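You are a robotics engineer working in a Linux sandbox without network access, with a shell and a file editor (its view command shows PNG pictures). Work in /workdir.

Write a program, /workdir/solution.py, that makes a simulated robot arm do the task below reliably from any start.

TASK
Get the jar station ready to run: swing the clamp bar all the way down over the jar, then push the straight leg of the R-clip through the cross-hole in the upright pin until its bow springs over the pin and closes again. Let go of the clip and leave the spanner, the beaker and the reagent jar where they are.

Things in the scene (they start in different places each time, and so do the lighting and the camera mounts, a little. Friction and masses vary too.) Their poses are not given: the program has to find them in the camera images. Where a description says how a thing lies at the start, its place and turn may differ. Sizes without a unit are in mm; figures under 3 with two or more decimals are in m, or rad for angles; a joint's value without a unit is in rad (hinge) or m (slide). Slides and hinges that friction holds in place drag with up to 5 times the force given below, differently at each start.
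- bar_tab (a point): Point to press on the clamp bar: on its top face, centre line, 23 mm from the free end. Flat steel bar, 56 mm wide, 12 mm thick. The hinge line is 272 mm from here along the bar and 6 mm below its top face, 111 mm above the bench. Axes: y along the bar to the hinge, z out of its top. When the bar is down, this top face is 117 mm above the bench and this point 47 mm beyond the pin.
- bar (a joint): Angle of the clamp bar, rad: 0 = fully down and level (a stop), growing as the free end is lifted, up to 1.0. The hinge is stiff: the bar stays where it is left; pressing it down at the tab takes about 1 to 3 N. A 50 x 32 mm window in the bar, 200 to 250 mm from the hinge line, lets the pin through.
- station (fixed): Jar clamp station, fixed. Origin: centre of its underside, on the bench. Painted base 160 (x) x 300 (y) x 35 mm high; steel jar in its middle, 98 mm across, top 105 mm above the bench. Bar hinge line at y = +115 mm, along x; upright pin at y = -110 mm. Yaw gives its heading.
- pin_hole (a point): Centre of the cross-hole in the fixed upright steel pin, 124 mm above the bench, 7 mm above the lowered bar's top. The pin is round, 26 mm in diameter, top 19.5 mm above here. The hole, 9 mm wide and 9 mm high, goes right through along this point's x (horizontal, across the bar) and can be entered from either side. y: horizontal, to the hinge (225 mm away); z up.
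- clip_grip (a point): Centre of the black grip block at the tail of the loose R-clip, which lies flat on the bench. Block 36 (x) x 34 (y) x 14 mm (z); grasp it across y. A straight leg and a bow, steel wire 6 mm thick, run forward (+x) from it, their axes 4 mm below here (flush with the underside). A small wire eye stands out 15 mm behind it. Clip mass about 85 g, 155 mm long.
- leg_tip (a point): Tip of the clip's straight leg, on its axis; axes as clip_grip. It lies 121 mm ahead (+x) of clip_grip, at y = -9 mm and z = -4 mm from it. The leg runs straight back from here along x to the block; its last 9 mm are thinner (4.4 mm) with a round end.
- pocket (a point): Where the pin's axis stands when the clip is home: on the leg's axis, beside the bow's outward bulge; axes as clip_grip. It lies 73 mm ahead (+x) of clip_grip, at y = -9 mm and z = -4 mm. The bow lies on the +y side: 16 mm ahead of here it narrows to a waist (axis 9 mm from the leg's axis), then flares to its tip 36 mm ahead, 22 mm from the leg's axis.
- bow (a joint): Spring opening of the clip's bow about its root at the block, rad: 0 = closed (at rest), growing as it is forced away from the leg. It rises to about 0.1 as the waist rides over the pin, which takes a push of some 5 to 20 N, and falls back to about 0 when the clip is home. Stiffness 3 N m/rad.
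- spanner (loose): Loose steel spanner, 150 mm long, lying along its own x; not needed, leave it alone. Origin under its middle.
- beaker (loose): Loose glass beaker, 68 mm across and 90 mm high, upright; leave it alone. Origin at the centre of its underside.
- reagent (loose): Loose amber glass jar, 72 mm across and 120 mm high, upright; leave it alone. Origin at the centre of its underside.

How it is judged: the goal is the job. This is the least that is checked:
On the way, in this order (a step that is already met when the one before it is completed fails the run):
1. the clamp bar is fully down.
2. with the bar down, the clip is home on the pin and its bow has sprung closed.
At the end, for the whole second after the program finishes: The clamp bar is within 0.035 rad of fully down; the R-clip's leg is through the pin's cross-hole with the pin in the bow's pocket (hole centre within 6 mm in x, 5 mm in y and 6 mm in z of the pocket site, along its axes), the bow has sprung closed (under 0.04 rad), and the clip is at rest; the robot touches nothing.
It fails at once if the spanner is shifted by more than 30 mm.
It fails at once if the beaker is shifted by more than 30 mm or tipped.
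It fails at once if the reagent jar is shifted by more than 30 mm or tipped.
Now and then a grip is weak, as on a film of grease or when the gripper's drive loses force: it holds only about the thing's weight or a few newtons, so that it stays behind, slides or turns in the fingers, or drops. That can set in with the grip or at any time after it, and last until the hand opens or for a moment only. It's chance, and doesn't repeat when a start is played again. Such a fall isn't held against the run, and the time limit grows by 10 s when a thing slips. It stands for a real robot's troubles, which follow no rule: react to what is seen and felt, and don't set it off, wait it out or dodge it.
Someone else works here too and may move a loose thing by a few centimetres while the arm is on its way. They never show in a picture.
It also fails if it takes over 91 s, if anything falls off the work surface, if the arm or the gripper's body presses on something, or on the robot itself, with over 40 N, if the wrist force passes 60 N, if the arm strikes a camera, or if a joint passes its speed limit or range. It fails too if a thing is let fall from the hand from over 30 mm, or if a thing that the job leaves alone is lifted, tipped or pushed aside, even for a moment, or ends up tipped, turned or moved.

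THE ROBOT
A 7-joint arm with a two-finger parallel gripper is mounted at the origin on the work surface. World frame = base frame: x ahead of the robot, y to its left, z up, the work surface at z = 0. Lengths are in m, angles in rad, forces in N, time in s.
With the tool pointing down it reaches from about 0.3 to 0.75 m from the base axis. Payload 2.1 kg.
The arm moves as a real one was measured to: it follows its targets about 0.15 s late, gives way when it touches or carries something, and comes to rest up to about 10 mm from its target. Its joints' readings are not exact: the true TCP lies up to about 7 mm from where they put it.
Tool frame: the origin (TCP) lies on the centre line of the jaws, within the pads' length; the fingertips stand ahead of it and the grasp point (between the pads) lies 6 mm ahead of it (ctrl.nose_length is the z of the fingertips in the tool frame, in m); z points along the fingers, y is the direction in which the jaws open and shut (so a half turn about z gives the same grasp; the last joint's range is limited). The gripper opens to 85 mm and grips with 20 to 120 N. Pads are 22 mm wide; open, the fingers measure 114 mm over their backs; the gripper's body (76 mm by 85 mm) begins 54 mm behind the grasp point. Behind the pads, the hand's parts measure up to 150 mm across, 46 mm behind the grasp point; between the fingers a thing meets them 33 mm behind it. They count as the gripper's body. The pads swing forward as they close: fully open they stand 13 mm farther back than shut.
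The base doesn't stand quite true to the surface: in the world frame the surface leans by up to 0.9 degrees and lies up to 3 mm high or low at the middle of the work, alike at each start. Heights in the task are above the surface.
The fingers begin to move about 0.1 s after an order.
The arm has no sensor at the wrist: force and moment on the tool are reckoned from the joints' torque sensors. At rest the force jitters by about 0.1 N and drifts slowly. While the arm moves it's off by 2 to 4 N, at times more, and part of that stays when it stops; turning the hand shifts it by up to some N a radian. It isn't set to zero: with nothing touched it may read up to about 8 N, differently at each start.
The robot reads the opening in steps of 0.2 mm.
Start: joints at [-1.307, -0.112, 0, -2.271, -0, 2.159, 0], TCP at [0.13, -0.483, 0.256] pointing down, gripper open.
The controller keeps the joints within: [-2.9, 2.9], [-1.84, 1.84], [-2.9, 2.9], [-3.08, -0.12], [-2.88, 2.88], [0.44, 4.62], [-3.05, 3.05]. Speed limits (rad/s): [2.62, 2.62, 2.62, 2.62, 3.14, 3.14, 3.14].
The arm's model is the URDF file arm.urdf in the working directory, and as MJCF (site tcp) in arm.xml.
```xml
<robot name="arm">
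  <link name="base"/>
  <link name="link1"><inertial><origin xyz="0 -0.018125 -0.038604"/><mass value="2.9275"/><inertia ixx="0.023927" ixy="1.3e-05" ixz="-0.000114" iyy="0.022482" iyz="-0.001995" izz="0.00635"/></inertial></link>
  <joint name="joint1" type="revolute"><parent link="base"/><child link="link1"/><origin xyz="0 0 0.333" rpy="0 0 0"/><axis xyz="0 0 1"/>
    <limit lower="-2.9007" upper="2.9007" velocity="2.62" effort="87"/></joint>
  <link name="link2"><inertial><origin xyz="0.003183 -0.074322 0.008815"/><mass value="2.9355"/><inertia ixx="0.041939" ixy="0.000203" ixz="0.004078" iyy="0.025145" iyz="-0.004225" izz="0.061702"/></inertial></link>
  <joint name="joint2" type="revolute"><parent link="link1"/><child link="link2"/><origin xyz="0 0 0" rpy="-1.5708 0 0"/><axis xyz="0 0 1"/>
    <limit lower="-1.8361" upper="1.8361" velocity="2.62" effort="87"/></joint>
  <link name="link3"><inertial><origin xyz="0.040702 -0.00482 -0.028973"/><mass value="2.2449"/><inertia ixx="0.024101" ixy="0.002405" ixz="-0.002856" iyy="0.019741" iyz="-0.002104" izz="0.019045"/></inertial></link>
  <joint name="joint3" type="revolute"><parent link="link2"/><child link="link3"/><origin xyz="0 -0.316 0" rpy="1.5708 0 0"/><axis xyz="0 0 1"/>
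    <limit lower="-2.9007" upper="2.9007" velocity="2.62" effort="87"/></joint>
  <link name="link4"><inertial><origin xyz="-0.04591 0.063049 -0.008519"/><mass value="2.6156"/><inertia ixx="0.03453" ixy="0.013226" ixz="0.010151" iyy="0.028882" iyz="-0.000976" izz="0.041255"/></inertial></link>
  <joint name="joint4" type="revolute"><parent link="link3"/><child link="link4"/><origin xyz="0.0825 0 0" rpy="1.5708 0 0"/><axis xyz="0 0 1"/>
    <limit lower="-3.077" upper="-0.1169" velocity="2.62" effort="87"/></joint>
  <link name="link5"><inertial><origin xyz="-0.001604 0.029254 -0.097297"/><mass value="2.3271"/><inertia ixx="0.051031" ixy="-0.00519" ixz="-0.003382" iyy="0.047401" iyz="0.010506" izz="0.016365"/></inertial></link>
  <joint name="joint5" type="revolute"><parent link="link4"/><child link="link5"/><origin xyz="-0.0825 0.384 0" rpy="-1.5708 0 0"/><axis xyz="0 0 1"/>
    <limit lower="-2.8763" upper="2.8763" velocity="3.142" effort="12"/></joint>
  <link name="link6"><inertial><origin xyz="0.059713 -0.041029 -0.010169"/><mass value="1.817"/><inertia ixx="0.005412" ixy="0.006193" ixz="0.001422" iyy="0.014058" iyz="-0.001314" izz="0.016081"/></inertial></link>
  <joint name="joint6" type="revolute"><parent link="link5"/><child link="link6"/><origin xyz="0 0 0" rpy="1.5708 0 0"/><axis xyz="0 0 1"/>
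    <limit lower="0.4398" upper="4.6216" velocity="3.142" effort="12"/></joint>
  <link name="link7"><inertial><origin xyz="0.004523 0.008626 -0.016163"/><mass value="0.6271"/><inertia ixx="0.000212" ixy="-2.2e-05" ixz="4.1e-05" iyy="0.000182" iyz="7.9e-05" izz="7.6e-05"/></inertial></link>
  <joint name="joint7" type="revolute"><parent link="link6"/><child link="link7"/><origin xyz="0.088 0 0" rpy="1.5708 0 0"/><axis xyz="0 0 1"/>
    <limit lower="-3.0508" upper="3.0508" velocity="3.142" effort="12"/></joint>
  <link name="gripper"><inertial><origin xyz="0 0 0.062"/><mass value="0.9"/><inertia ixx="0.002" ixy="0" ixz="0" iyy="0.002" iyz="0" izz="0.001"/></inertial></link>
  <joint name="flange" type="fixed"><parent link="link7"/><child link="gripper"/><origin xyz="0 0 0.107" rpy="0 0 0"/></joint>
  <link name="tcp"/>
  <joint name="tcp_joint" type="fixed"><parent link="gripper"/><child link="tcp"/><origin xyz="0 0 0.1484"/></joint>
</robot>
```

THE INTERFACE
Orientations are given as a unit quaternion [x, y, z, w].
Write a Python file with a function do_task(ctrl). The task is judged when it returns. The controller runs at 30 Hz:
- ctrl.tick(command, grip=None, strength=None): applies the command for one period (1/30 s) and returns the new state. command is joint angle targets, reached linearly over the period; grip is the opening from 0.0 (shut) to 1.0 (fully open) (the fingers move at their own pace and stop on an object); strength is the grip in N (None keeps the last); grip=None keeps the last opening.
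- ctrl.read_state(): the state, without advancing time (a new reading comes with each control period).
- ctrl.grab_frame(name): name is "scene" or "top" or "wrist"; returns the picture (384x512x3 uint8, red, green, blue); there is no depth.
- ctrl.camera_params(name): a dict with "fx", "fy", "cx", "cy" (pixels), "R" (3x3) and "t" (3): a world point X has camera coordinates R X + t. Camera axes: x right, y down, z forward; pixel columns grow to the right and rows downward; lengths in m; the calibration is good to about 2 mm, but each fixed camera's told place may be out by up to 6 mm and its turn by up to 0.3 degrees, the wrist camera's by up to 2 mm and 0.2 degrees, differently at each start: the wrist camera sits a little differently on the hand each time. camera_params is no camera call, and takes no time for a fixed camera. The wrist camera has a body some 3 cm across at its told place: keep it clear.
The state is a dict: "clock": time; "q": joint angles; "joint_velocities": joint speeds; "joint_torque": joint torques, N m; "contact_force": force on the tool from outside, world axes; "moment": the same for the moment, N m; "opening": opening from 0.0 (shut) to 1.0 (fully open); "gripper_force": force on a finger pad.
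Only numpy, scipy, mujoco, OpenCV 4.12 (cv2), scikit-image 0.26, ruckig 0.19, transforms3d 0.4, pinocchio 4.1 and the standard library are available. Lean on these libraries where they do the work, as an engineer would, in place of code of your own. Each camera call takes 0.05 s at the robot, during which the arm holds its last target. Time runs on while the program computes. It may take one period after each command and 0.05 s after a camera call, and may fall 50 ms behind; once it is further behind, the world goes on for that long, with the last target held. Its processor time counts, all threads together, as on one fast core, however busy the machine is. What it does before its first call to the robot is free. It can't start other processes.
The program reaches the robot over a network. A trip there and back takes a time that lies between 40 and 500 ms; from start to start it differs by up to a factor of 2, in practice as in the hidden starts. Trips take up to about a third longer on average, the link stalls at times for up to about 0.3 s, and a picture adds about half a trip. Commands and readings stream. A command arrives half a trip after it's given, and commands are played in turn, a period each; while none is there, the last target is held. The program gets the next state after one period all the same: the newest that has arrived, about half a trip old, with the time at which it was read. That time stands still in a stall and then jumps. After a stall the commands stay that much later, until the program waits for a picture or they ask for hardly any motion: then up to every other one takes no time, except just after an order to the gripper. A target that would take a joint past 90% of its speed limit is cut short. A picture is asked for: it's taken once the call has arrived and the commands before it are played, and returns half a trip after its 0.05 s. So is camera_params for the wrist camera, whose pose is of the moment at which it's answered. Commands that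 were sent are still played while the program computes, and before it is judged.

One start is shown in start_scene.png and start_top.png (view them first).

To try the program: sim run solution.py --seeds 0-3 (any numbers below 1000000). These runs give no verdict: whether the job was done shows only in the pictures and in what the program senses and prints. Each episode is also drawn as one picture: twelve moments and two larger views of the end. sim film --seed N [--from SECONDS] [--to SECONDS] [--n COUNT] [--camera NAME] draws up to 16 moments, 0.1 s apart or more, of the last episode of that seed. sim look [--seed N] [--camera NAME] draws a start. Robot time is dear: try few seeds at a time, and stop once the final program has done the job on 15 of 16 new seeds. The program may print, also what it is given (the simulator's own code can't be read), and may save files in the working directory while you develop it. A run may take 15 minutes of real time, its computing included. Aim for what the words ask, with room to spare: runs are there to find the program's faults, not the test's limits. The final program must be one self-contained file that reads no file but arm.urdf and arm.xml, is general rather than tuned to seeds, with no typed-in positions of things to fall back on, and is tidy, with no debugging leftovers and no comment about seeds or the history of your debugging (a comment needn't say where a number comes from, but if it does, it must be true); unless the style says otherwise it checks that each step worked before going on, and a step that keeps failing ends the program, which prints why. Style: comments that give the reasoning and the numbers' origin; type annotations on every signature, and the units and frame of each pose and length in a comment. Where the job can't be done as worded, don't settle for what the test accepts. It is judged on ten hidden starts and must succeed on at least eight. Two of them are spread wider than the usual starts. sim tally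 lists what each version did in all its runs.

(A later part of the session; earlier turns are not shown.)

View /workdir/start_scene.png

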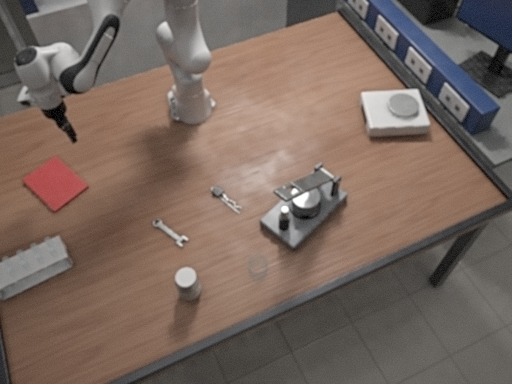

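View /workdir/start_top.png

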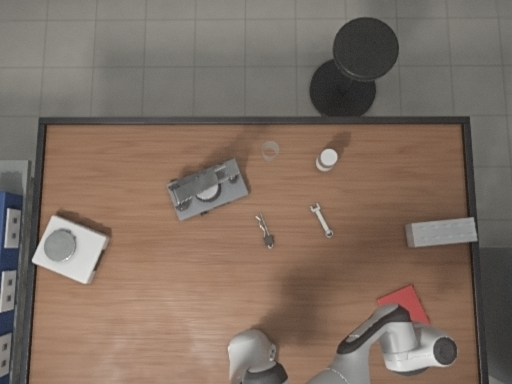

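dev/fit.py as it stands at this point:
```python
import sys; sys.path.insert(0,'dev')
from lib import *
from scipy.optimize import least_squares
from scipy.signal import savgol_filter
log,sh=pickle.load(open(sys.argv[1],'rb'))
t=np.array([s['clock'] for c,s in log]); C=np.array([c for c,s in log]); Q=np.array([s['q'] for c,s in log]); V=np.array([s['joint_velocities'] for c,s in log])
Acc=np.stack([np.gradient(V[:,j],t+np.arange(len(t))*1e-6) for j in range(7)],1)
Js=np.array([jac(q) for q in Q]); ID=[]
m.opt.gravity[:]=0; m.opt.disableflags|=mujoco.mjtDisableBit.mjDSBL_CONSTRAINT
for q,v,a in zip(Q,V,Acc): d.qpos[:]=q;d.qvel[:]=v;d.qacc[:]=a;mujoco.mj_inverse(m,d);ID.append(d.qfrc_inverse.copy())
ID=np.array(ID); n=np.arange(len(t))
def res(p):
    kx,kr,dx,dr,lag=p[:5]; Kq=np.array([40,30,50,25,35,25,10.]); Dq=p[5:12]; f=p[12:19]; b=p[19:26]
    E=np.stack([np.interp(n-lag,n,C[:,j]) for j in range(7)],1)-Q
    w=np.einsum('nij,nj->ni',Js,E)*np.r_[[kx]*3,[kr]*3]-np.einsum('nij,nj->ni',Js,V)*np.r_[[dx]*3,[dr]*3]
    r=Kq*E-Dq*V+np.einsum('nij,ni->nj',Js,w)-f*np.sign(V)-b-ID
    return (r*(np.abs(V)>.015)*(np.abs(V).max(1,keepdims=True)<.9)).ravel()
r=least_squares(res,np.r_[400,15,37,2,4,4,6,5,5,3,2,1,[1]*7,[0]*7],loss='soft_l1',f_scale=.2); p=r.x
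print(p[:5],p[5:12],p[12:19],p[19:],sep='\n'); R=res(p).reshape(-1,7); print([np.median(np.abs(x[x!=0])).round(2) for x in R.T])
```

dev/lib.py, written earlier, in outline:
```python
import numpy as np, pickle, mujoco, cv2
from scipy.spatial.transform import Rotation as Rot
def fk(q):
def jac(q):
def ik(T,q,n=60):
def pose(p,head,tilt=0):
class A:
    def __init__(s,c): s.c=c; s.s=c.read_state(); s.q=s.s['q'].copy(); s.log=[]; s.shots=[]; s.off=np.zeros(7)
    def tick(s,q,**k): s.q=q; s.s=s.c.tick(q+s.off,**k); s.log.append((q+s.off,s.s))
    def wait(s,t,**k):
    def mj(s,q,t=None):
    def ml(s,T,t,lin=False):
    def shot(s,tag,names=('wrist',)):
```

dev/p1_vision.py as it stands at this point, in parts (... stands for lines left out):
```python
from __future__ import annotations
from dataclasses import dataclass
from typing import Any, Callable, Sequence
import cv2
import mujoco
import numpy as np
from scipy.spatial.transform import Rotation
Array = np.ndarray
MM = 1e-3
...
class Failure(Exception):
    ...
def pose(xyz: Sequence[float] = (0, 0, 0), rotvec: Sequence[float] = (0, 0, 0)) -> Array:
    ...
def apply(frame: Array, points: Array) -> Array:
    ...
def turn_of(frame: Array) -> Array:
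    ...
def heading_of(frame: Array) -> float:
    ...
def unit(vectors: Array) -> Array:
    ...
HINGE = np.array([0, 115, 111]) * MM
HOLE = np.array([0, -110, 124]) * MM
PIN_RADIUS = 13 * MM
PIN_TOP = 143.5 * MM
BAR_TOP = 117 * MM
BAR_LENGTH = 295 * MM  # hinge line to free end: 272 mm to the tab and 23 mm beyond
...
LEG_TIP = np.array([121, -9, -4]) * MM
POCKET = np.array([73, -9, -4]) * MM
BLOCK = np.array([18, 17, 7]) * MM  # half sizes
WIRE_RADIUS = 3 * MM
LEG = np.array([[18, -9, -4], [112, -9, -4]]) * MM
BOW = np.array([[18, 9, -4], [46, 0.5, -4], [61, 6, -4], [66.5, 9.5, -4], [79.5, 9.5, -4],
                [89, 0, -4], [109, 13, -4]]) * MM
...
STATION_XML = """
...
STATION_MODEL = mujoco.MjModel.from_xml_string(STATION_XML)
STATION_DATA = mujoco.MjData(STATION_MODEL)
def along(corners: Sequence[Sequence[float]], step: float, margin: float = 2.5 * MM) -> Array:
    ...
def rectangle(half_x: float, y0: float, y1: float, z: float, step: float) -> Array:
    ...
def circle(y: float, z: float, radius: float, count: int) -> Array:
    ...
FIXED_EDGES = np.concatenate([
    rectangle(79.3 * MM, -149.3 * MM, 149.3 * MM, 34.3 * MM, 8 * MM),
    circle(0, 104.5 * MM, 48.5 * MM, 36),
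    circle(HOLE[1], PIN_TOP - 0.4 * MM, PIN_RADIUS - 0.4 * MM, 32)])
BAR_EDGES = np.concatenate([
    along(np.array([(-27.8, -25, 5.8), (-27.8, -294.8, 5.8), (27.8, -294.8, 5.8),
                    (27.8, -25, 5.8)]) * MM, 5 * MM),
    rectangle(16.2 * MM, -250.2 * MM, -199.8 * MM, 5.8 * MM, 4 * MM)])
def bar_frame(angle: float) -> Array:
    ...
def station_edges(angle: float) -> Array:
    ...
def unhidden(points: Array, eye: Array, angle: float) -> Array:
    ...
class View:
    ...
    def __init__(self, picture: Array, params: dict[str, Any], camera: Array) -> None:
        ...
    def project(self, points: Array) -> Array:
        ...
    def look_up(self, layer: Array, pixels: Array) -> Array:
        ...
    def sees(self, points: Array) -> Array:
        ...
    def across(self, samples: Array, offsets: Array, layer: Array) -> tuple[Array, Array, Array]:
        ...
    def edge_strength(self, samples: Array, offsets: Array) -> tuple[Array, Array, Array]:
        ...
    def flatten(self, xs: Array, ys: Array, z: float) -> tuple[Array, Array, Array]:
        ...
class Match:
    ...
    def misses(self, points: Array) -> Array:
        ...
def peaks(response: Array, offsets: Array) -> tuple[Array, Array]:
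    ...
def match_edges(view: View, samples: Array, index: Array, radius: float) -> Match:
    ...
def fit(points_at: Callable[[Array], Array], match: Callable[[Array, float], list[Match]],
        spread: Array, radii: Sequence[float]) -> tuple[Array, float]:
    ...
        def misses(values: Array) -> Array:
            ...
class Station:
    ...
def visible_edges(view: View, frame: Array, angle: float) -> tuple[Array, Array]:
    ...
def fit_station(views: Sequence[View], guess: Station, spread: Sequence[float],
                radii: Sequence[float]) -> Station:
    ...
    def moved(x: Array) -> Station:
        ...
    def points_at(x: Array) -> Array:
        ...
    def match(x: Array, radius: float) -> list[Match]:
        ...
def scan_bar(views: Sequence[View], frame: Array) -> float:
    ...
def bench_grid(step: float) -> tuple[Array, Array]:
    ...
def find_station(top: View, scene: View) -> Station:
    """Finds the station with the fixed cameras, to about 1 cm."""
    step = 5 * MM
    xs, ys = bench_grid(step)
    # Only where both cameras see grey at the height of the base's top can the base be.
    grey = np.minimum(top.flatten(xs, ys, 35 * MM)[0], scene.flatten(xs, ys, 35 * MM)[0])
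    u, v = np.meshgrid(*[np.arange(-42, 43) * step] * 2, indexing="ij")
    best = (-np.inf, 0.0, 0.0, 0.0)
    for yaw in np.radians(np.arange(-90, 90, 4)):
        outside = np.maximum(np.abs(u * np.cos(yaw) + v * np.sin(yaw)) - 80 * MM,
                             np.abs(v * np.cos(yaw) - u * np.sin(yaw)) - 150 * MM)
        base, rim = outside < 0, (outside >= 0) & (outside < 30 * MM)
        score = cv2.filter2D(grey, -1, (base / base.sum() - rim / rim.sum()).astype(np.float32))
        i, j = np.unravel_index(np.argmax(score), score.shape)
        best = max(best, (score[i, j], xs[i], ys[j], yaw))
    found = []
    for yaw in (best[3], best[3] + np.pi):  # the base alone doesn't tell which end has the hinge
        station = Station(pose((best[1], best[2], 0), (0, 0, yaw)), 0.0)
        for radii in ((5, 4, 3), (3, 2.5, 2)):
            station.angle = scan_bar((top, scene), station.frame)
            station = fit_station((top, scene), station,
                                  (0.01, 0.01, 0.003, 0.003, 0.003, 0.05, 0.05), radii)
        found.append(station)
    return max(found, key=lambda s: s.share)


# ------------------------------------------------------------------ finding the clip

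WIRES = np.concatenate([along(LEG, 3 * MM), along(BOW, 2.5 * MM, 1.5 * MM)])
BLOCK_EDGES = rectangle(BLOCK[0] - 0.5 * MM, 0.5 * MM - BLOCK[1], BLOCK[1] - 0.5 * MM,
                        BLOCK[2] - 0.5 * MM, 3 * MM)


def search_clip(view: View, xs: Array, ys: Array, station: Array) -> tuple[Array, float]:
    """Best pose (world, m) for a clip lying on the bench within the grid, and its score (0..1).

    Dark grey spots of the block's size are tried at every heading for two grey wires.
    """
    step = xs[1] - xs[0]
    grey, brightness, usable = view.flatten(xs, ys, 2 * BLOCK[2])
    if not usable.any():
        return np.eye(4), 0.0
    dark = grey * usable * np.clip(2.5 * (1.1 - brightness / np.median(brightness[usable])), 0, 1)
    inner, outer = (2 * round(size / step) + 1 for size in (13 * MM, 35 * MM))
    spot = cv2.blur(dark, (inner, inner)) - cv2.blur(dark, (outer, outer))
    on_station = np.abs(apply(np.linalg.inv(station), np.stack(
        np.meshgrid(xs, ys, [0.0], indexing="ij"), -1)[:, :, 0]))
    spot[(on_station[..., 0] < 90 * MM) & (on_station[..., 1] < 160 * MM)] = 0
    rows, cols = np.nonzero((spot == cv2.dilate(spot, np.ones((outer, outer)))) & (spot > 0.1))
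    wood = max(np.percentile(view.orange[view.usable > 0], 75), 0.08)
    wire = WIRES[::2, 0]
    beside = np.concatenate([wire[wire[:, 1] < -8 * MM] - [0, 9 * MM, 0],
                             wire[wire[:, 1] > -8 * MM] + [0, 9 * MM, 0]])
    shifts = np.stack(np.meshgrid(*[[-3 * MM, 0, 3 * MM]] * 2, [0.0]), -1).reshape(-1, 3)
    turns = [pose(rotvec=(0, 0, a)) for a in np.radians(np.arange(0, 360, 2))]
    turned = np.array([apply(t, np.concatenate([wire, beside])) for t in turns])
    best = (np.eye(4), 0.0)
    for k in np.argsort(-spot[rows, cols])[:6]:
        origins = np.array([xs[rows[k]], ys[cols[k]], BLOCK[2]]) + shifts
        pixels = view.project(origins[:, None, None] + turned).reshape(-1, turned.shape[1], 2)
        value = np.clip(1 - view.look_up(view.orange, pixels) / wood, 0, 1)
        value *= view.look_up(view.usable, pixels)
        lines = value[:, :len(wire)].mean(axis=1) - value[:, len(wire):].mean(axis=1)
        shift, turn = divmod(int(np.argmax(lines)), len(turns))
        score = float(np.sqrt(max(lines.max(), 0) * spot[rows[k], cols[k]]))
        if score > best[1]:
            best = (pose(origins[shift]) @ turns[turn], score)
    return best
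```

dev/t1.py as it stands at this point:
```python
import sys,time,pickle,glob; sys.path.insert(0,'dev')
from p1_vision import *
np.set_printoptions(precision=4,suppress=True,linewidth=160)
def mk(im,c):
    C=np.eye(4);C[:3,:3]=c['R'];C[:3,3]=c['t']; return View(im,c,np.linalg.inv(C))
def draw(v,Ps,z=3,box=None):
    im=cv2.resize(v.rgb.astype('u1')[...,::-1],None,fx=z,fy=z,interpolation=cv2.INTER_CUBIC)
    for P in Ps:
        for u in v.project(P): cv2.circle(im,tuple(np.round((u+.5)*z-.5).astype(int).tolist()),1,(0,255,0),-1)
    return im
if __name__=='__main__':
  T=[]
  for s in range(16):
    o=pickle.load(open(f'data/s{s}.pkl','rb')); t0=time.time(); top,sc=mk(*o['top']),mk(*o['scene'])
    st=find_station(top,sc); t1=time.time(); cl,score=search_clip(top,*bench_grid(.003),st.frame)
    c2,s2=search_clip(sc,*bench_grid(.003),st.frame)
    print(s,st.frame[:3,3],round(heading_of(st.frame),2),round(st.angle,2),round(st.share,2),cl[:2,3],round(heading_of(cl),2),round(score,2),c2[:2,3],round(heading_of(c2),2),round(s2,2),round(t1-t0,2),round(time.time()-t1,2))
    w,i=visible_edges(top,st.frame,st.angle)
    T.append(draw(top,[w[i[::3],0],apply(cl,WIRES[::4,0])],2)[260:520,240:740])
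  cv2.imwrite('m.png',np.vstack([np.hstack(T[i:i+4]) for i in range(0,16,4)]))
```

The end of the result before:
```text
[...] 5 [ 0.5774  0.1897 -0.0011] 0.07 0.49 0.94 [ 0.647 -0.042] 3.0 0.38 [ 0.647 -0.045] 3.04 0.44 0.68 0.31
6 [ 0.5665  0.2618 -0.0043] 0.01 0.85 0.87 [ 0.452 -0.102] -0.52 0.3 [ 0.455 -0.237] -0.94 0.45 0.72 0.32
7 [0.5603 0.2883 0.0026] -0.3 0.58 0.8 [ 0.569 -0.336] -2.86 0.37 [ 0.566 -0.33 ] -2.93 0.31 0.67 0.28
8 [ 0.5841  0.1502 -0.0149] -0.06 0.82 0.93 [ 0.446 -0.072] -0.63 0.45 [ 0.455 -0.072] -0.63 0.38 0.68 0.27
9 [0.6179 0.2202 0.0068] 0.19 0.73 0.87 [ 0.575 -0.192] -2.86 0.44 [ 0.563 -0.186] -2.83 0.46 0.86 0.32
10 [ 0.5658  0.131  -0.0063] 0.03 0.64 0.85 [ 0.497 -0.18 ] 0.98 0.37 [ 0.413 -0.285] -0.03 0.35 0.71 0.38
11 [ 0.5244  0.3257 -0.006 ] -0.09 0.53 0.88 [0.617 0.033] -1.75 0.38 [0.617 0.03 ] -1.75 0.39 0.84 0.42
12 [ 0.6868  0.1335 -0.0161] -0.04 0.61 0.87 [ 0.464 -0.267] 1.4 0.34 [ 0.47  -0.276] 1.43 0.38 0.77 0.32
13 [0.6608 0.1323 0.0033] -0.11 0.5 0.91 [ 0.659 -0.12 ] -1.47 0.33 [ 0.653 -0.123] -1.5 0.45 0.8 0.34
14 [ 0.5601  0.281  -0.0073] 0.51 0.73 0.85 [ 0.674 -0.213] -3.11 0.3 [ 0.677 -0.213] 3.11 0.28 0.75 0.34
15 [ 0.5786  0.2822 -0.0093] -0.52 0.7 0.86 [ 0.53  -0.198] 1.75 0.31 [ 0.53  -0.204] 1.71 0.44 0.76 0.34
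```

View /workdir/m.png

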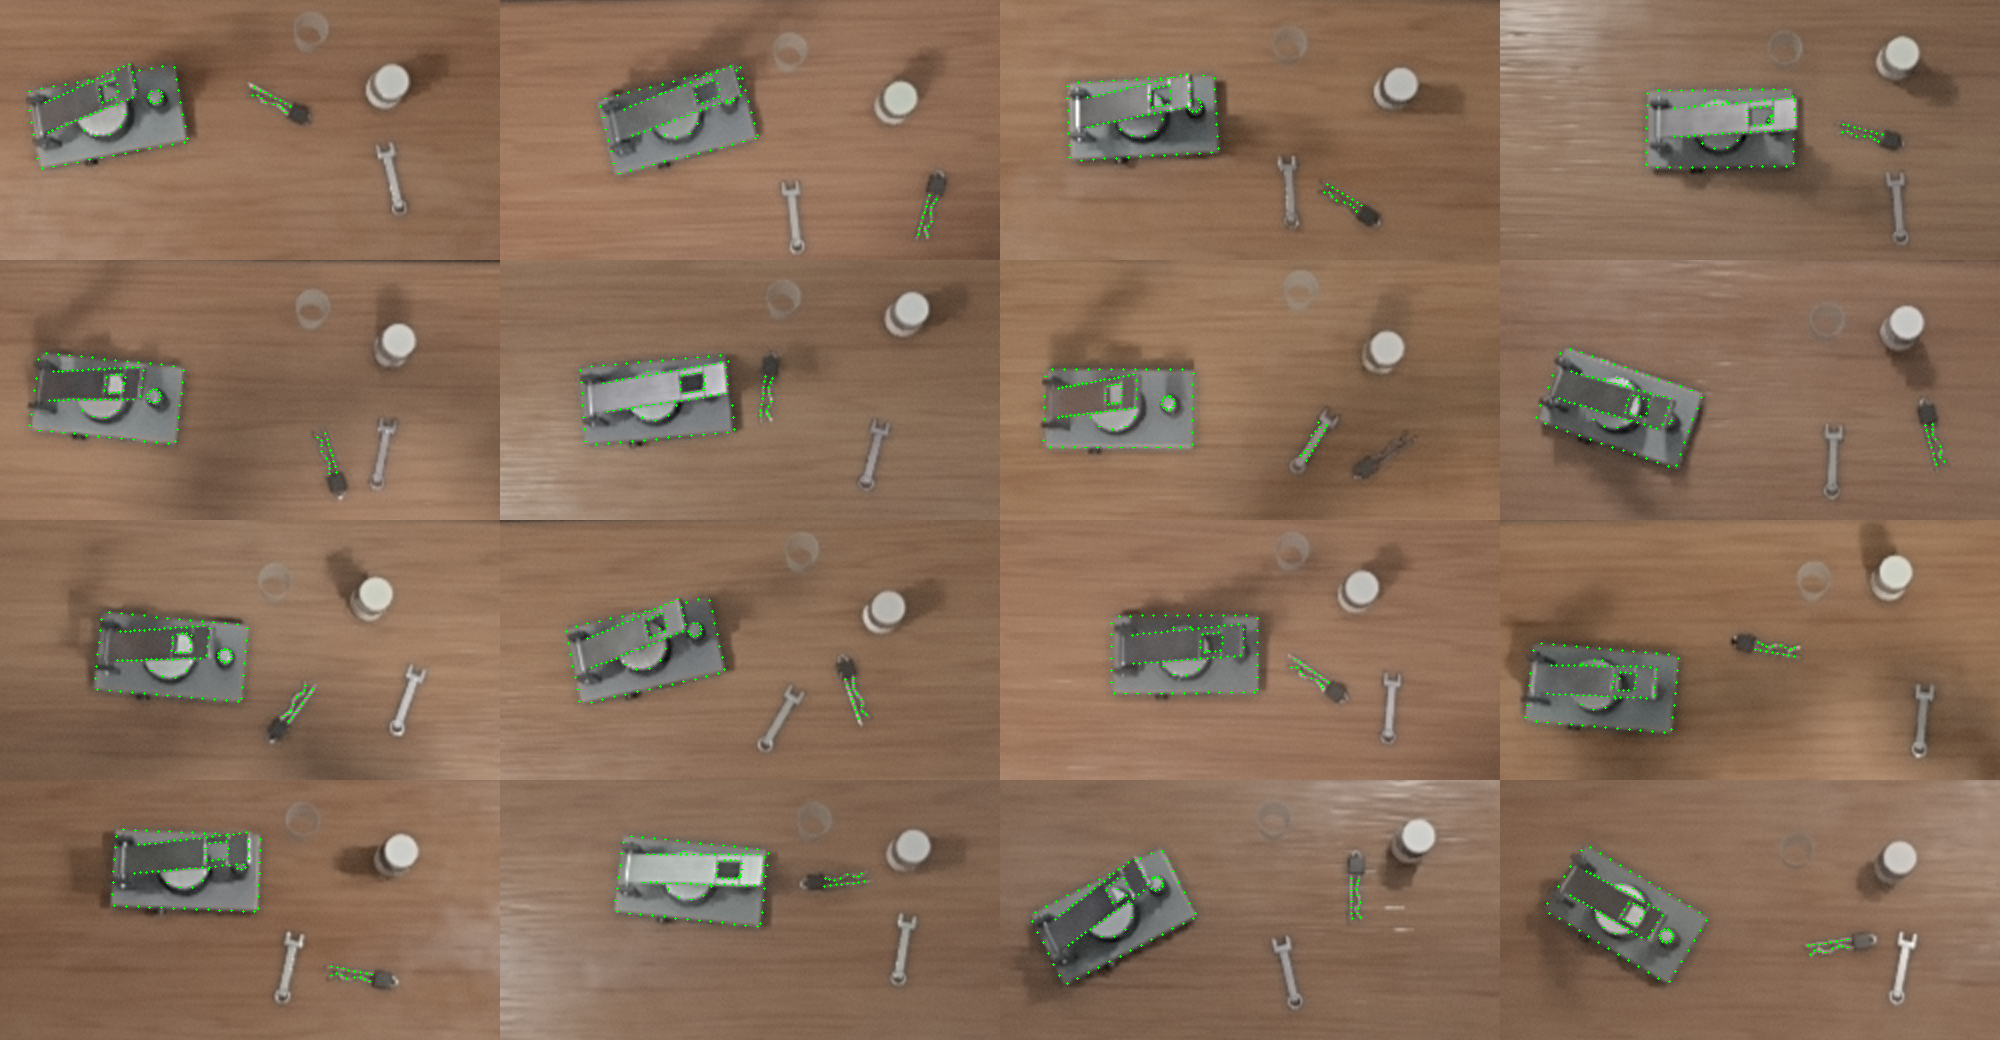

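```bash
cd /workdir; python - <<'E'
import re
s=open('dev/p1_vision.py').read()
a=s.index('def search_clip')
s=s[:a]+'''def search_clip(view: View, xs: Array, ys: Array, station: Array) -> list[tuple[float, Array]]:
    """Likely poses (world, m) of a clip on the bench within the grid, best first, with scores.

    Dark grey spots of the block's size are tried at every heading for two grey wires.
    """
    step = xs[1] - xs[0]
    grey, brightness, usable = view.flatten(xs, ys, 2 * BLOCK[2])
    if not usable.any():
        return []
    dark = grey * usable * np.clip(2 * (1.1 - brightness / np.median(brightness[usable])), 0, 1)
    inner, outer = (2 * round(size / step) + 1 for size in (12 * MM, 35 * MM))
    spot = cv2.blur(dark, (inner, inner)) - cv2.blur(dark, (outer, outer))
    on_station = np.abs(apply(np.linalg.inv(station), np.stack(
        np.meshgrid(xs, ys, [0.0], indexing="ij"), -1)[:, :, 0]))
    spot[(on_station[..., 0] < 90 * MM) & (on_station[..., 1] < 160 * MM)] = 0
    rows, cols = np.nonzero((spot == cv2.dilate(spot, np.ones((outer, outer)))) & (spot > 0.1))
    wood = max(np.percentile(view.orange[view.usable > 0], 75), 0.08)
    wire = WIRES[::2, 0]
    beside = wire + np.where(wire[:, 1:2] < -8 * MM, -1, 1) * [0, 9 * MM, 0]
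    shifts = np.stack(np.meshgrid(*[[-3 * MM, 0, 3 * MM]] * 2, [0.0]), -1).reshape(-1, 3)
    turns = [pose(rotvec=(0, 0, a)) for a in np.radians(np.arange(0, 360, 2))]
    turned = np.array([apply(t, np.concatenate([wire, beside])) for t in turns])
    found = []
    for k in np.argsort(-spot[rows, cols])[:5]:
        origins = np.array([xs[rows[k]], ys[cols[k]], BLOCK[2]]) + shifts
        pixels = view.project(origins[:, None, None] + turned).reshape(-1, turned.shape[1], 2)
        value = np.clip(1 - view.look_up(view.orange, pixels) / wood, 0, 1)
        value *= view.look_up(view.usable, pixels)
        lines = value[:, :len(wire)].mean(axis=1) - value[:, len(wire):].mean(axis=1)
        shift, turn = divmod(int(np.argmax(lines)), len(turns))
        # The spanner is a stronger grey line than the wires, so the block must count for more.
        score = float(spot[rows[k], cols[k]] * np.sqrt(np.clip(lines.max(), 0, 0.3) / 0.3))
        found.append((score, pose(origins[shift]) @ turns[turn]))
    return sorted(found, key=lambda f: -f[0])
'''
s=s.replace("(0.01, 0.01, 0.003, 0.003, 0.003, 0.05, 0.05), radii)","(0.01, 0.01, 3e-4, 5e-4, 5e-4, 0.05, 0.05), radii)")
open('dev/p1_vision.py','w').write(s)
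E
cat > dev/t2.py <<'E'
from t1 import *
for s in range(16):
    o=pickle.load(open(f'data/s{s}.pkl','rb')); top,sc=mk(*o['top']),mk(*o['scene'])
    st=find_station(top,sc); print(s,st.frame[:3,3],round(heading_of(st.frame),2),round(st.angle,2),round(st.share,2),end=' ')
    for v in (top,sc):
        f=search_clip(v,*bench_grid(.003),st.frame); print('|',f[0][1][:2,3],round(heading_of(f[0][1]),2),[round(x[0],2) for x in f[:3]],end=' ')
    print()
E
python dev/t2.py
```

```text
0 [0.6355 0.2868 0.0002] 0.18 0.78 0.65 | [ 0.641 -0.099] 1.08 [0.49, 0.08] | [ 0.626 -0.093] 1.08 [0.38, 0.24, 0.17] 
1 [ 0.6337  0.1549 -0.0004] 0.26 0.54 0.75 | [ 0.482 -0.363] 2.83 [0.49, 0.15, 0.12] | [ 0.491 -0.375] 2.79 [0.55, 0.21, 0.18] 
2 [0.6309 0.218  0.0003] 0.07 0.71 0.78 | [ 0.443 -0.246] 1.05 [0.35, 0.12, 0.12] | [ 0.431 -0.234] 1.01 [0.36, 0.27, 0.22] 
3 [ 0.5851  0.0877 -0.0003] 0.03 0.48 0.89 | [ 0.569 -0.267] 1.33 [0.37, 0.12, 0.1] | [ 0.569 -0.258] 1.36 [0.45, 0.23, 0.16] 
4 [0.5868 0.313  0.0002] -0.09 0.7 0.91 | [ 0.419 -0.156] 0.28 [0.4, 0.1] | [0.572 0.474] 2.97 [0.2, 0.18, 0.17] 
5 [ 0.5775  0.1896 -0.0001] 0.07 0.49 0.94 | [ 0.647 -0.042] 3.0 [0.48, 0.15, 0.08] | [ 0.647 -0.045] 3.04 [0.53, 0.21, 0.19] 
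6 [ 0.5658  0.2602 -0.0001] 0.01 0.84 0.79 | [ 0.455 -0.243] -0.98 [0.32, 0.16, 0.14] | [ 0.458 -0.237] -0.98 [0.39, 0.17, 0.15] 
7 [0.5598 0.2889 0.0001] -0.31 0.58 0.81 | [ 0.569 -0.336] -2.86 [0.48, 0.13, 0.09] | [ 0.563 -0.33 ] -2.9 [0.36, 0.17, 0.11] 
8 [ 0.583   0.1479 -0.0003] -0.07 0.77 0.76 | [ 0.446 -0.072] -0.63 [0.49, 0.13, 0.12] | [ 0.455 -0.072] -0.63 [0.39, 0.21, 0.19] 
9 [0.6187 0.2207 0.0003] 0.19 0.74 0.77 | [ 0.575 -0.192] -2.86 [0.47, 0.09, 0.08] | [ 0.563 -0.186] -2.83 [0.55, 0.2, 0.14] 
10 [ 0.5657  0.1302 -0.0003] 0.02 0.63 0.83 | [ 0.497 -0.18 ] 0.98 [0.38, 0.1, 0.1] | [ 0.503 -0.174] 1.01 [0.32, 0.2, 0.14] 
11 [ 0.5247  0.3241 -0.0003] -0.09 0.51 0.83 | [0.617 0.033] -1.75 [0.48, 0.13, 0.11] | [0.617 0.03 ] -1.75 [0.49, 0.25, 0.24] 
12 [ 0.6863  0.1327 -0.0003] -0.01 0.52 0.63 | [ 0.464 -0.264] 1.4 [0.31, 0.15, 0.11] | [ 0.47  -0.276] 1.43 [0.5, 0.2, 0.14] 
13 [0.6604 0.1326 0.0003] -0.12 0.51 0.91 | [ 0.662 -0.123] -1.5 [0.36, 0.13, 0.09] | [ 0.653 -0.126] -1.5 [0.52, 0.31, 0.16] 
14 [ 0.5599  0.2794 -0.0003] 0.51 0.72 0.79 | [ 0.674 -0.213] -3.11 [0.24, 0.11] | [ 0.677 -0.213] 3.11 [0.27, 0.12, 0.12] 
15 [ 0.5778  0.2815 -0.0003] -0.52 0.67 0.81 | [ 0.53  -0.198] 1.75 [0.22, 0.09, 0.09] | [ 0.53  -0.204] 1.71 [0.55, 0.31, 0.25]
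```

```bash
cd /workdir; sed -i 's/(0.01, 0.01, 3e-4, 5e-4, 5e-4, 0.05, 0.05), radii)/(0.01, 0.01, 0.003, 0.002, 0.002, 0.05, 0.05), radii)/' dev/p1_vision.py
cat dev/lib.py > dev/e3.py; cat >> dev/e3.py <<'E'
def do_task(ctrl):
    a=A(ctrl); a.wait(.1,grip=0.)
    q=ik(pose([.40,-.1,.25],.3),np.array([-.2,0,0,-2.4,0,2.4,2.6])); print(q); a.mj(q); a.wait(.5)
    def lin(dq,t):
        q0=a.q.copy(); n=int(t*30)
        for i in range(1,n+1): a.tick(q0+dq*i/n)
    rng=np.random.default_rng(0)
    for k in range(5):
        s=rng.choice([-1,1],7)*rng.uniform(.09,.14,7)
        lin(s,1.6); a.wait(.4); lin(-s,1.6); a.wait(.4)
    a.ml(pose([.40,-.1,.04],.3),2); a.wait(.3)
    a.ml(pose([.40,-.1,-.005],.3),3,True); a.wait(.6); a.ml(pose([.40,-.1,.04],.3),2,True); a.wait(.5)
    a.save('data/e3.pkl')
E
sim run dev/e3.py --seeds 12; python dev/fit.py data/e3.pkl; python - <<'E'
import sys; sys.path.insert(0,'/workdir/dev')
from lib import *
log,_=pickle.load(open('data/e3.pkl','rb'))
for c,s in log[-195::5]: print(round(s['clock'],2),1e3*fk(c)[:3,3],1e3*fk(s['q'])[:3,3],s['contact_force'],s['moment'],s['opening'].__round__(3),round(s['gripper_force'],1))
E
```

```text
seed 12: ran (33.07 s)
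  peaks (forces smoothed over 0.04 s; joint_speed as a share of its limit): {'wrist_N': 47.76, 'joint_speed': 0.57}
  printed:
    [-0.2241 -0.3716 -0.0203 -2.5513 -0.009   2.1798  2.6037]
seed 12 drawn, picture: /workdir/pics/film_19_12.png
1 run
[114.1063  -1.7905   8.3321  -0.6845   3.012 ]
[6.2477 6.7792 3.1515 2.2023 6.9678 4.2952 2.1004]
[0.4975 0.601  0.6331 0.6138 0.7267 0.7795 0.165 ]
[-0.0093 -0.3269 -0.0273  0.1314  0.0156  0.0822 -0.0224]
[np.float64(0.15), np.float64(0.11), np.float64(0.15), np.float64(0.12), np.float64(0.1), np.float64(0.09), np.float64(0.04)]
25.19 [ 399.9999 -100.       40.0743] [391.6241 -98.2681  47.1018] [-0.0548  3.0965 -0.8384] [-0.6679 -0.0364  0.0104] 0.0 0.0
25.35 [ 400.     -100.       40.0096] [392.5089 -98.6716  41.439 ] [-0.8157  2.4638 -2.2369] [-0.2963 -0.2513 -0.167 ] 0.0 0.0
25.52 [ 400.     -100.       40.0096] [393.548 -98.961  40.929] [ 0.0675  3.0379 -2.1183] [-0.3571 -0.0386  0.0105] 0.0 0.0
25.68 [399.9994 -99.9998  38.0101] [393.8593 -99.0365  41.0821] [-0.1019  3.809  -1.6372] [-0.6212 -0.0718 -0.0113] 0.0 0.0
25.83 [399.9994 -99.9998  35.5096] [393.8467 -99.036   41.0683] [-0.0141  4.0176 -1.5582] [-0.6445 -0.0838 -0.0236] 0.0 0.0
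26.02 [399.9994 -99.9998  33.0091] [393.6377 -99.0216  39.814 ] [ 0.4578  4.4702 -0.8469] [-0.8787  0.0695  0.1166] 0.0 0.0
26.19 [399.9994 -99.9998  30.5085] [393.1963 -98.9954  36.8616] [ 1.8894  3.2482 -0.2035] [-0.7578  0.3424  0.3335] 0.0 0.0
26.35 [399.9994 -99.9998  28.008 ] [392.8981 -98.9973  34.2281] [ 1.6106  2.2837 -0.0594] [-0.552   0.3009  0.3041] 0.0 0.0
26.52 [399.9994 -99.9998  25.5074] [392.8462 -99.0631  31.8736] [ 1.8546  2.8912 -0.2998] [-0.6536  0.3551  0.3535] 0.0 0.0
26.68 [399.9994 -99.9998  23.0069] [392.8593 -99.1357  29.5205] [1.2167 2.692  0.423 ] [-0.7333  0.2205  0.2322] 0.0 0.0
26.86 [399.9994 -99.9998  20.5064] [392.9577 -99.2095  28.0594] [-4.0521  3.8498  9.5344] [-0.6395  1.4013  0.122 ] -0.0 4.6
27.01 [399.9994 -99.9998  18.0058] [392.9573 -99.2057  28.0577] [-3.8298  3.9813 10.0442] [-0.7541  1.3829  0.1306] -0.0 5.1
27.18 [399.9994 -99.9998  15.5053] [392.9383 -99.2069  28.0333] [-3.8369  4.2694 11.0887] [-0.7571  1.4686  0.1742] -0.0 5.6
27.35 [399.9994 -99.9998  13.0048] [392.8916 -99.1925  27.9737] [-4.0814  4.3636 13.5378] [-0.7445  1.5984  0.1923] -0.0 6.9
27.52 [399.9995 -99.9998  10.5042] [392.8666 -99.1867  27.9163] [-4.765   4.4396 16.9815] [-0.7358  1.7961  0.1928] -0.0 8.5
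27.68 [399.9995 -99.9998   8.0037] [392.8571 -99.1909  27.8693] [-5.9924  4.5697 19.9208] [-0.6863  2.0905  0.1924] -0.0 10.1
27.85 [399.9995 -99.9998   5.5032] [392.8475 -99.186   27.8225] [-6.8764  4.8212 23.2995] [-0.6572  2.4215  0.1851] -0.0 11.7
28.02 [399.9995 -99.9998   3.0026] [392.812  -99.1804  27.7661] [-7.8186  4.9698 27.0081] [-0.5527  2.727   0.1996] -0.0 13.6
28.18 [399.9995 -99.9998   0.5021] [392.7829 -99.1763  27.7216] [-9.0836  5.0526 30.7984] [-0.458   3.0079  0.1823] -0.0 15.4
28.35 [399.9995 -99.9998  -1.9985] [392.7471 -99.1761  27.6681] [-10.0772   5.5227  34.6926] [-0.3135  3.3755  0.1928] -0.0 17.4
28.51 [399.9995 -99.9998  -4.499 ] [392.7096 -99.168   27.6142] [-11.2026   5.956   38.5077] [-0.2173  3.6931  0.1902] 0.0 19.3
28.68 [399.9995 -99.9998  -4.9991] [392.6831 -99.1579  27.5689] [-11.9771   6.2257  42.9097] [-0.1125  4.1046  0.2681] 0.0 21.3
28.85 [399.9995 -99.9998  -4.9991] [392.658  -99.1573  27.5335] [-12.9901   6.6031  45.6745] [-0.0203  4.3753  0.2655] 0.0 22.8
29.02 [399.9995 -99.9998  -4.9991] [392.6642 -99.1648  27.5369] [-12.7351   6.6559  45.6646] [-0.0397  4.3806  0.2608] 0.0 22.8
29.18 [399.9989 -99.9997  -4.2508] [392.663  -99.1646  27.5382] [-12.7796   6.6839  45.5966] [-0.0425  4.3733  0.2545] 0.0 22.8
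29.35 [399.9989 -99.9997  -0.5009] [392.6601 -99.1593  27.5345] [-12.7702   6.5494  45.7036] [-0.0466  4.3759  0.2616] 0.0 22.8
29.52 [399.9989 -99.9997   3.249 ] [392.6737 -99.165   27.5575] [-12.6923   6.551   44.1955] [-0.0675  4.2644  0.2499] 0.0 22.0
29.68 [399.999  -99.9998   6.999 ] [392.7201 -99.1751  27.6164] [-11.999    6.4518  40.232 ] [-0.113   4.0299  0.2568] 0.0 20.0
29.85 [399.999  -99.9998  10.7489] [392.7634 -99.1904  27.6813] [-10.931    6.3093  35.6116] [-0.1486  3.7895  0.267 ] 0.0 17.8
30.02 [399.9991 -99.9998  14.4988] [392.8127 -99.2024  27.7475] [-10.0492   6.3409  31.4252] [-0.2026  3.5548  0.2784] -0.0 15.7
30.18 [399.9991 -99.9998  18.2488] [392.8678 -99.2127  27.8165] [-9.4235  6.1399 27.203 ] [-0.2158  3.304   0.2729] -0.0 13.7
30.35 [399.9992 -99.9999  21.9987] [392.9072 -99.2185  27.8717] [-8.8031  6.0946 23.718 ] [-0.2531  3.1122  0.2625] -0.0 12.0
30.52 [399.9992 -99.9999  25.7486] [392.9611 -99.2296  27.9473] [-8.1167  5.9668 19.5553] [-0.2851  2.8749  0.2502] -0.0 9.9
30.68 [399.9993 -99.9999  29.4986] [393.0153 -99.2447  28.0205] [-7.3223  6.0108 15.5128] [-0.3426  2.628   0.2256] -0.0 7.8
30.85 [399.9993 -99.9999  33.2485] [393.0728 -99.2582  28.0992] [-6.5512  5.8335 10.9861] [-0.4542  2.3447  0.218 ] -0.0 5.7
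31.02 [399.9994 -99.9999  36.9985] [393.1416 -99.2715  28.1926] [-5.5816  5.9336  6.682 ] [-0.5017  2.0748  0.2033] -0.0 3.5
31.18 [ 399.9994 -100.       39.9984] [ 396.4033 -100.0809   29.7256] [ 1.5293  3.4385 -0.7123] [-0.6509  0.2223  0.2363] 0.0 0.0
31.35 [ 399.9994 -100.       39.9984] [ 399.683  -100.8825   31.6452] [ 1.5178  2.9912 -0.4305] [-0.651   0.2944  0.2778] 0.0 0.0
31.42 [ 399.9994 -100.       39.9984] [ 400.2884 -101.0195   32.4951] [ 1.4118  3.4342 -0.3096] [-0.7501  0.3002  0.2589] 0.0 0.0
```

```bash
cd /workdir; cat > dev/fit2.py <<'E'
import sys; sys.path.insert(0,'dev')
from lib import *
from scipy.optimize import least_squares
log,sh=pickle.load(open('data/e3.pkl','rb'))
t=np.array([s['clock'] for c,s in log]); C=np.array([c for c,s in log]); Q=np.array([s['q'] for c,s in log]); V=np.array([s['joint_velocities'] for c,s in log]); TQ=np.array([s['joint_torque'] for c,s in log])
n=np.arange(len(t)); print(np.round(t-n/30,2)[::30])
for i in range(95,215,3): print(i,1e3*(C[i]-C[95]).round(4),1e3*(Q[i]-C[95]).round(4))
Js=np.array([jac(q) for q in Q])
for i in range(-150,-60,10):
    d.qpos[:]=Q[i];d.qvel[:]=0;mujoco.mj_forward(m,d)
    print(1e3*(C[i-9]-Q[i]),TQ[i]-d.qfrc_bias)
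Kq=np.diag([40,30,50,25,35,25,10.]);J=Js[-100]
for kx in (0,400,750):
    K=Kq+J.T@np.diag([kx]*3+[15]*3)@J; print(np.linalg.inv(J[:3]@np.linalg.inv(K)@J[:3].T), K@(C[-89]-Q[-80]-C[-129]+Q[-120]), TQ[-80]-TQ[-120])
E
python dev/fit2.py
```

```text
[ 0.   -0.01 -0.02 -0.02 -0.02 -0.02 -0.02 -0.02 -0.03 -0.02 -0.01 -0.01 -0.02 -0.02 -0.01 -0.02 -0.02 -0.02 -0.02 -0.01 -0.02 -0.02 -0.02 -0.02 -0.02 -0.02
 -0.02 -0.01 -0.05 -0.02 -0.02 -0.01]
95 [0. 0. 0. 0. 0. 0. 0.] [-21.3  25.7  18.6  19.6   9.  -20.6 -19.4]
98 [0. 0. 0. 0. 0. 0. 0.] [-21.2  25.7  18.6  19.6   9.  -20.6 -18.7]
101 [ 8.2  8.5  7.5 -7.9 -7.3 -8.5 -8.2] [-21.   25.7  18.5  19.6   9.  -20.6 -18.2]
104 [ 16.3  17.   15.  -15.8 -14.6 -17.1 -16.3] [-20.8  25.7  18.6  19.4   9.  -20.6 -18.1]
107 [ 24.5  25.4  22.6 -23.7 -22.  -25.6 -24.5] [-14.9  25.7  18.6  12.9   9.  -20.6 -18.1]
110 [ 32.7  33.9  30.1 -31.6 -29.3 -34.2 -32.7] [ -2.1  25.7  18.7  -1.    8.6 -20.6 -18.1]
113 [ 40.8  42.4  37.6 -39.5 -36.6 -42.7 -40.9] [ 12.3  25.8  21.8 -18.2   4.1 -20.6 -18.1]
116 [ 49.   50.9  45.1 -47.4 -43.9 -51.3 -49. ] [ 23.4  27.6  27.8 -32.7  -3.2 -20.6 -18.1]
119 [ 57.2  59.3  52.6 -55.3 -51.3 -59.8 -57.2] [ 32.1  32.4  34.3 -43.8 -11.  -22.  -21.1]
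122 [ 65.3  67.8  60.2 -63.2 -58.6 -68.4 -65.4] [ 40.   39.8  41.1 -53.  -18.2 -27.5 -27.7]
125 [ 73.5  76.3  67.7 -71.1 -65.9 -76.9 -73.6] [ 48.   48.5  48.3 -61.1 -25.4 -34.7 -35.4]
128 [ 81.7  84.8  75.2 -79.  -73.2 -85.5 -81.7] [ 56.1  57.6  55.7 -68.8 -32.5 -42.5 -43.3]
131 [ 89.8  93.3  82.7 -87.  -80.6 -94.  -89.9] [ 63.6  65.7  62.5 -75.8 -39.2 -50.1 -50.7]
134 [  98.   101.7   90.2  -94.9  -87.9 -102.6  -98.1] [ 73.1  75.5  71.2 -84.8 -47.6 -59.8 -60.2]
137 [ 106.2  110.2   97.8 -102.8  -95.2 -111.1 -106.3] [ 80.4  83.1  77.9 -92.1 -54.3 -67.5 -67.8]
140 [ 114.3  118.7  105.3 -110.7 -102.5 -119.7 -114.4] [  89.1   91.9   85.9 -100.7  -62.1  -76.5  -76.8]
143 [ 122.5  127.2  112.8 -118.6 -109.9 -128.2 -122.6] [  96.5   99.4   92.6 -108.   -68.8  -84.1  -84.3]
146 [ 130.7  135.6  120.3 -126.5 -117.2 -136.8 -130.8] [ 104.6  107.7  100.  -116.   -76.   -92.4  -92.6]
149 [ 130.7  135.6  120.3 -126.5 -117.2 -136.8 -130.8] [ 112.6  115.9  107.3 -123.9  -83.3 -100.6 -100.9]
152 [ 130.7  135.6  120.3 -126.5 -117.2 -136.8 -130.8] [ 120.6  124.2  114.7 -131.8  -90.5 -108.8 -109.1]
155 [ 130.7  135.6  120.3 -126.5 -117.2 -136.8 -130.8] [ 126.4  131.1  120.  -136.9  -96.  -111.9 -112.9]
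158 [ 130.7  135.6  120.3 -126.5 -117.2 -136.8 -130.8] [ 127.5  133.5  120.8 -137.1  -98.9 -112.2 -116.1]
161 [ 122.5  127.2  112.8 -118.6 -109.9 -128.2 -122.6] [ 127.5  133.5  120.8 -137.1  -99.9 -112.3 -118.6]
164 [ 114.3  118.7  105.3 -110.7 -102.5 -119.7 -114.4] [ 127.5  133.5  120.8 -137.1 -100.2 -112.3 -119.5]
167 [ 106.2  110.2   97.8 -102.8  -95.2 -111.1 -106.3] [ 127.5  133.5  120.1 -133.9 -100.2 -112.3 -119.5]
170 [  98.   101.7   90.2  -94.9  -87.9 -102.6  -98.1] [ 124.4  133.5  113.4 -120.3 -100.2 -112.3 -119.5]
173 [ 89.8  93.3  82.7 -87.  -80.6 -94.  -89.9] [ 117.1  132.7  104.6 -105.6 -100.2 -112.3 -119.4]
176 [ 81.7  84.8  75.2 -79.  -73.2 -85.5 -81.7] [ 107.6  129.    94.6  -91.4 -100.2 -112.3 -116.6]
179 [ 73.5  76.3  67.7 -71.1 -65.9 -76.9 -73.6] [  99.9  123.    86.8  -80.9 -100.2 -112.3 -110.1]
182 [ 65.3  67.8  60.2 -63.2 -58.6 -68.4 -65.4] [  91.4  112.9   78.4  -69.7  -96.8 -110.   -99.5]
185 [ 57.2  59.3  52.6 -55.3 -51.3 -59.8 -57.2] [  84.6  104.3   72.1  -62.2  -91.3 -104.3  -91.3]
188 [ 49.   50.9  45.1 -47.4 -43.9 -51.3 -49. ] [ 76.6  95.   64.7 -54.5 -84.5 -96.4 -83. ]
191 [ 40.8  42.4  37.6 -39.5 -36.6 -42.7 -40.9] [ 67.5  85.5  56.3 -46.2 -76.7 -87.3 -74.5]
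194 [ 32.7  33.9  30.1 -31.6 -29.3 -34.2 -32.7] [ 59.8  77.6  49.2 -39.  -70.  -79.6 -67.3]
197 [ 24.5  25.4  22.6 -23.7 -22.  -25.6 -24.5] [ 51.5  69.   41.6 -31.1 -62.6 -71.2 -59.3]
200 [ 16.3  17.   15.  -15.8 -14.6 -17.1 -16.3] [ 43.3  60.3  34.  -23.1 -55.2 -62.8 -51.1]
203 [ 8.2  8.5  7.5 -7.9 -7.3 -8.5 -8.2] [ 35.1  51.6  26.5 -15.2 -47.8 -54.4 -42.9]
206 [0. 0. 0. 0. 0. 0. 0.] [ 26.8  42.8  18.9  -7.4 -40.5 -46.1 -34.8]
209 [0. 0. 0. 0. 0. 0. 0.] [ 18.5  34.   11.3   0.5 -33.1 -37.7 -26.7]
212 [0. 0. 0. 0. 0. 0. 0.] [  9.6  24.5   3.1   8.9 -25.2 -28.8 -18. ]
[-0.0675 16.2426  2.3859  8.2854  0.2625 27.7068  3.6152] [-0.9952  0.7237 -0.8078  0.8528  0.5782  1.0772  0.2452]
[-0.5835 28.0252  3.1852 10.0394  1.5232 37.4425  2.6725] [-1.2663  2.4388 -0.9203  0.4416  0.5894  1.1373  0.3012]
[-1.1662 44.7817  4.0546 12.8405  2.7655 51.6102  1.764 ] [-1.4805  4.2623 -1.006  -0.4201  0.7034  1.2868  0.3844]
[-1.8004 61.5152  4.9735 15.8603  3.9463 65.4115  0.8745] [-1.3626  6.1759 -1.0483 -1.1989  0.7681  1.2862  0.2132]
[-2.5247 78.4539  5.9491 19.5719  5.0846 78.1852  0.0152] [-1.5659  8.0601 -1.0661 -1.9292  0.779   1.3827  0.1984]
[-3.2833 95.6489  6.9628 24.1468  6.1441 89.6087 -0.8019] [-1.3913  9.9958 -0.8504 -2.6554  0.7747  1.4519  0.2394]
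[ -4.1049 112.8891   7.9896  28.9086   7.1319 100.9562  -1.5744] [-1.6716 11.91   -1.008  -3.3192  0.9407  1.4677  0.3337]
[ -4.5159 121.5297   8.5274  31.2126   7.5983 106.882   -1.923 ] [-1.6471 12.387  -1.0064 -3.4582  0.9157  1.4279  0.2442]
[ -4.5175 121.5297   8.5191  31.2221   7.6003 106.8804  -1.9195] [-1.588  12.1833 -1.012  -3.4487  0.873   1.3793  0.3561]
[[ 225.0876  -17.5545 -234.5213]
 [ -17.5545  156.2697   55.9242]
 [-234.5213   55.9242  479.9075]] [-0.1065  1.8482  0.1798  0.3361  0.1252  0.9891 -0.0301] [-0.2845  6.255   0.0422 -2.3088  0.1451  0.1486  0.0312]
[[ 625.0876  -17.5545 -234.5213]
 [ -17.5545  556.2697   55.9242]
 [-234.5213   55.9242  879.9075]] [-0.1098  4.3615  0.1865 -1.0859  0.1252  0.5946 -0.0301] [-0.2845  6.255   0.0422 -2.3088  0.1451  0.1486  0.0312]
[[ 975.0876  -17.5545 -234.5213]
 [ -17.5545  906.2697   55.9242]
 [-234.5213   55.9242 1229.9075]] [-0.1127  6.5607  0.1924 -2.3301  0.1252  0.2495 -0.0301] [-0.2845  6.255   0.0422 -2.3088  0.1451  0.1486  0.0312]
```

```bash
cd /workdir; cat > dev/fit3.py <<'E'
import sys; sys.path.insert(0,'dev')
from lib import *
from scipy.optimize import least_squares
log,sh=pickle.load(open('data/e3.pkl','rb'))
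t=np.array([s['clock'] for c,s in log]); C=np.array([c for c,s in log]); Q=np.array([s['q'] for c,s in log]); V=np.array([s['joint_velocities'] for c,s in log]); TQ=np.array([s['joint_torque'] for c,s in log])
Kq=np.diag([40,30,50,25,35,25,10.])
def K(q,kx,kr,z):
    J=jac(q); r=fk(q)[:3,2]*z; J[:3]+=np.cross(J[3:].T,r).T
    return Kq+J.T@np.diag([kx]*3+[kr]*3)@J
for z in (0,-.05,-.1,-.148):
  for kr in (0,15): print(z,kr,K(Q[-100],750,kr,z)@(C[-89]-Q[-80]-C[-129]+Q[-120]))
print(TQ[-80]-TQ[-120])
# rest after monotone ramps
rest=[98+60*k+58 for k in range(10)]
print(np.array([1e3*(C[i]-Q[i+2])*np.sign(C[i]-C[i-40]) for i in rest]))
for z,kr in ((0,15),(-.148,15),(0,0)):
    T=np.array([K(Q[i],750,kr,z)@(C[i]-Q[i+2]) for i in rest]); S=np.array([np.sign(C[i]-C[i-40]) for i in rest])
    o=np.array([np.linalg.lstsq(np.c_[S[:,j],np.ones(10)],T[:,j])[0] for j in range(7)]).T; print(z,kr,'f,b',o,'res',(T-S*o[0]-o[1]).std(0),sep='\n')
    idx=[i-16 for i in rest]
    def res(p): return np.array([K(Q[i],750,kr,z)@(C[i]-Q[i]-p[0]*(C[i]-C[i-3])*10)-p[1:8]*s-p[8:] for i,s in zip(idx,S)]).ravel()
    r=least_squares(res,np.zeros(15)); print('slide',r.x,res(r.x).reshape(-1,7).std(0))
E
python dev/fit3.py
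```

```text
0 0 [-0.1149  6.513   0.1903 -2.2824  0.1278  0.2972 -0.028 ]
0 15 [-0.1127  6.5607  0.1924 -2.3301  0.1252  0.2495 -0.0301]
-0.05 0 [-0.1134  6.5541  0.1922 -2.2878  0.1277  0.251  -0.028 ]
-0.05 15 [-0.1112  6.6018  0.1943 -2.3355  0.1251  0.2033 -0.0301]
-0.1 0 [-0.1119  6.6071  0.1941 -2.3051  0.1275  0.1929 -0.028 ]
-0.1 15 [-0.1098  6.6548  0.1962 -2.3528  0.1249  0.1452 -0.0301]
-0.148 0 [-0.1105  6.6692  0.1959 -2.3329  0.1272  0.1258 -0.028 ]
-0.148 15 [-0.1083  6.717   0.198  -2.3806  0.1246  0.0781 -0.0301]
[-0.2845  6.255   0.0422 -2.3088  0.1451  0.1486  0.0312]
[[  3.1859   2.1714  -0.4729 -10.604   18.3109  24.5632  14.6841]
 [  3.6486  14.9686  -2.5498 -13.2404  17.6328  26.5969  11.1586]
 [  4.7521   1.0395  -1.2745   4.6837  24.4938  27.421   26.0038]
 [  4.2524  14.0674  -2.1682   2.3778  23.3576  22.7144  19.7822]
 [  3.8593  10.2058  -1.9757 -11.5097  24.7423  29.1943  26.0591]
 [  4.2106  -0.8433  -1.8122 -10.1077  23.2246  20.9717  20.1696]
 [ 21.1228   9.25    18.3827   7.2975  16.3078  21.7141   9.3816]
 [ 21.6698  24.7125  18.5116   9.1248  15.1761  15.0445  16.0778]
 [  0.3458   1.646   -0.4441  -9.4789  20.7055  22.2324  25.2873]
 [  1.0792  15.022   -1.3384 -12.4793  21.3097  25.2905  22.6374]]
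0
15
f,b
[[ 0.3529  0.6267 -0.1254  0.65    1.3244  1.4801  0.3929]
 [-0.0596 -1.2181 -0.0007  1.2377 -0.0308  0.4726 -0.0543]]
res
[0.9962 0.2614 0.5849 0.8189 0.0759 0.1848 0.069 ]
slide [ 0.2586  0.6634  1.1659  0.1935  1.072   1.423   1.5172  0.447  -0.0559 -1.2647 -0.016   1.2239 -0.0066  0.4847 -0.0525] [0.9623 0.3598 0.5861 0.834  0.0949 0.211  0.137 ]
-0.148
15
f,b
[[ 0.4962  0.8059  0.2828  0.1347  0.9766  0.8758  0.3929]
 [-0.0299 -1.138   0.0054  0.8618 -0.0115  0.3049 -0.0543]]
res
[0.318  0.2862 0.2759 0.3148 0.0444 0.0863 0.069 ]
slide [ 0.2468  1.0995  1.6455  0.986   0.8877  1.1364  0.9926  0.4655 -0.0834 -1.2503 -0.0537  0.9034 -0.0017  0.3145 -0.0523] [0.096  0.1448 0.1131 0.1796 0.1068 0.1183 0.1667]
0
0
f,b
[[ 0.3342  0.5102 -0.293   0.4801  1.081   1.2236  0.1912]
 [-0.0794 -1.0895 -0.0267  1.1143 -0.0118  0.3537 -0.025 ]]
res
[1.0934 0.1872 0.5904 0.6953 0.0926 0.2185 0.0522]
slide [ 0.2504  0.7245  1.1898  0.0674  1.1885  1.137   1.3492  0.2203 -0.086  -1.1399 -0.0432  1.0998  0.0011  0.3595 -0.0243] [1.0532 0.2467 0.6182 0.7031 0.1546 0.2477 0.0525]
```

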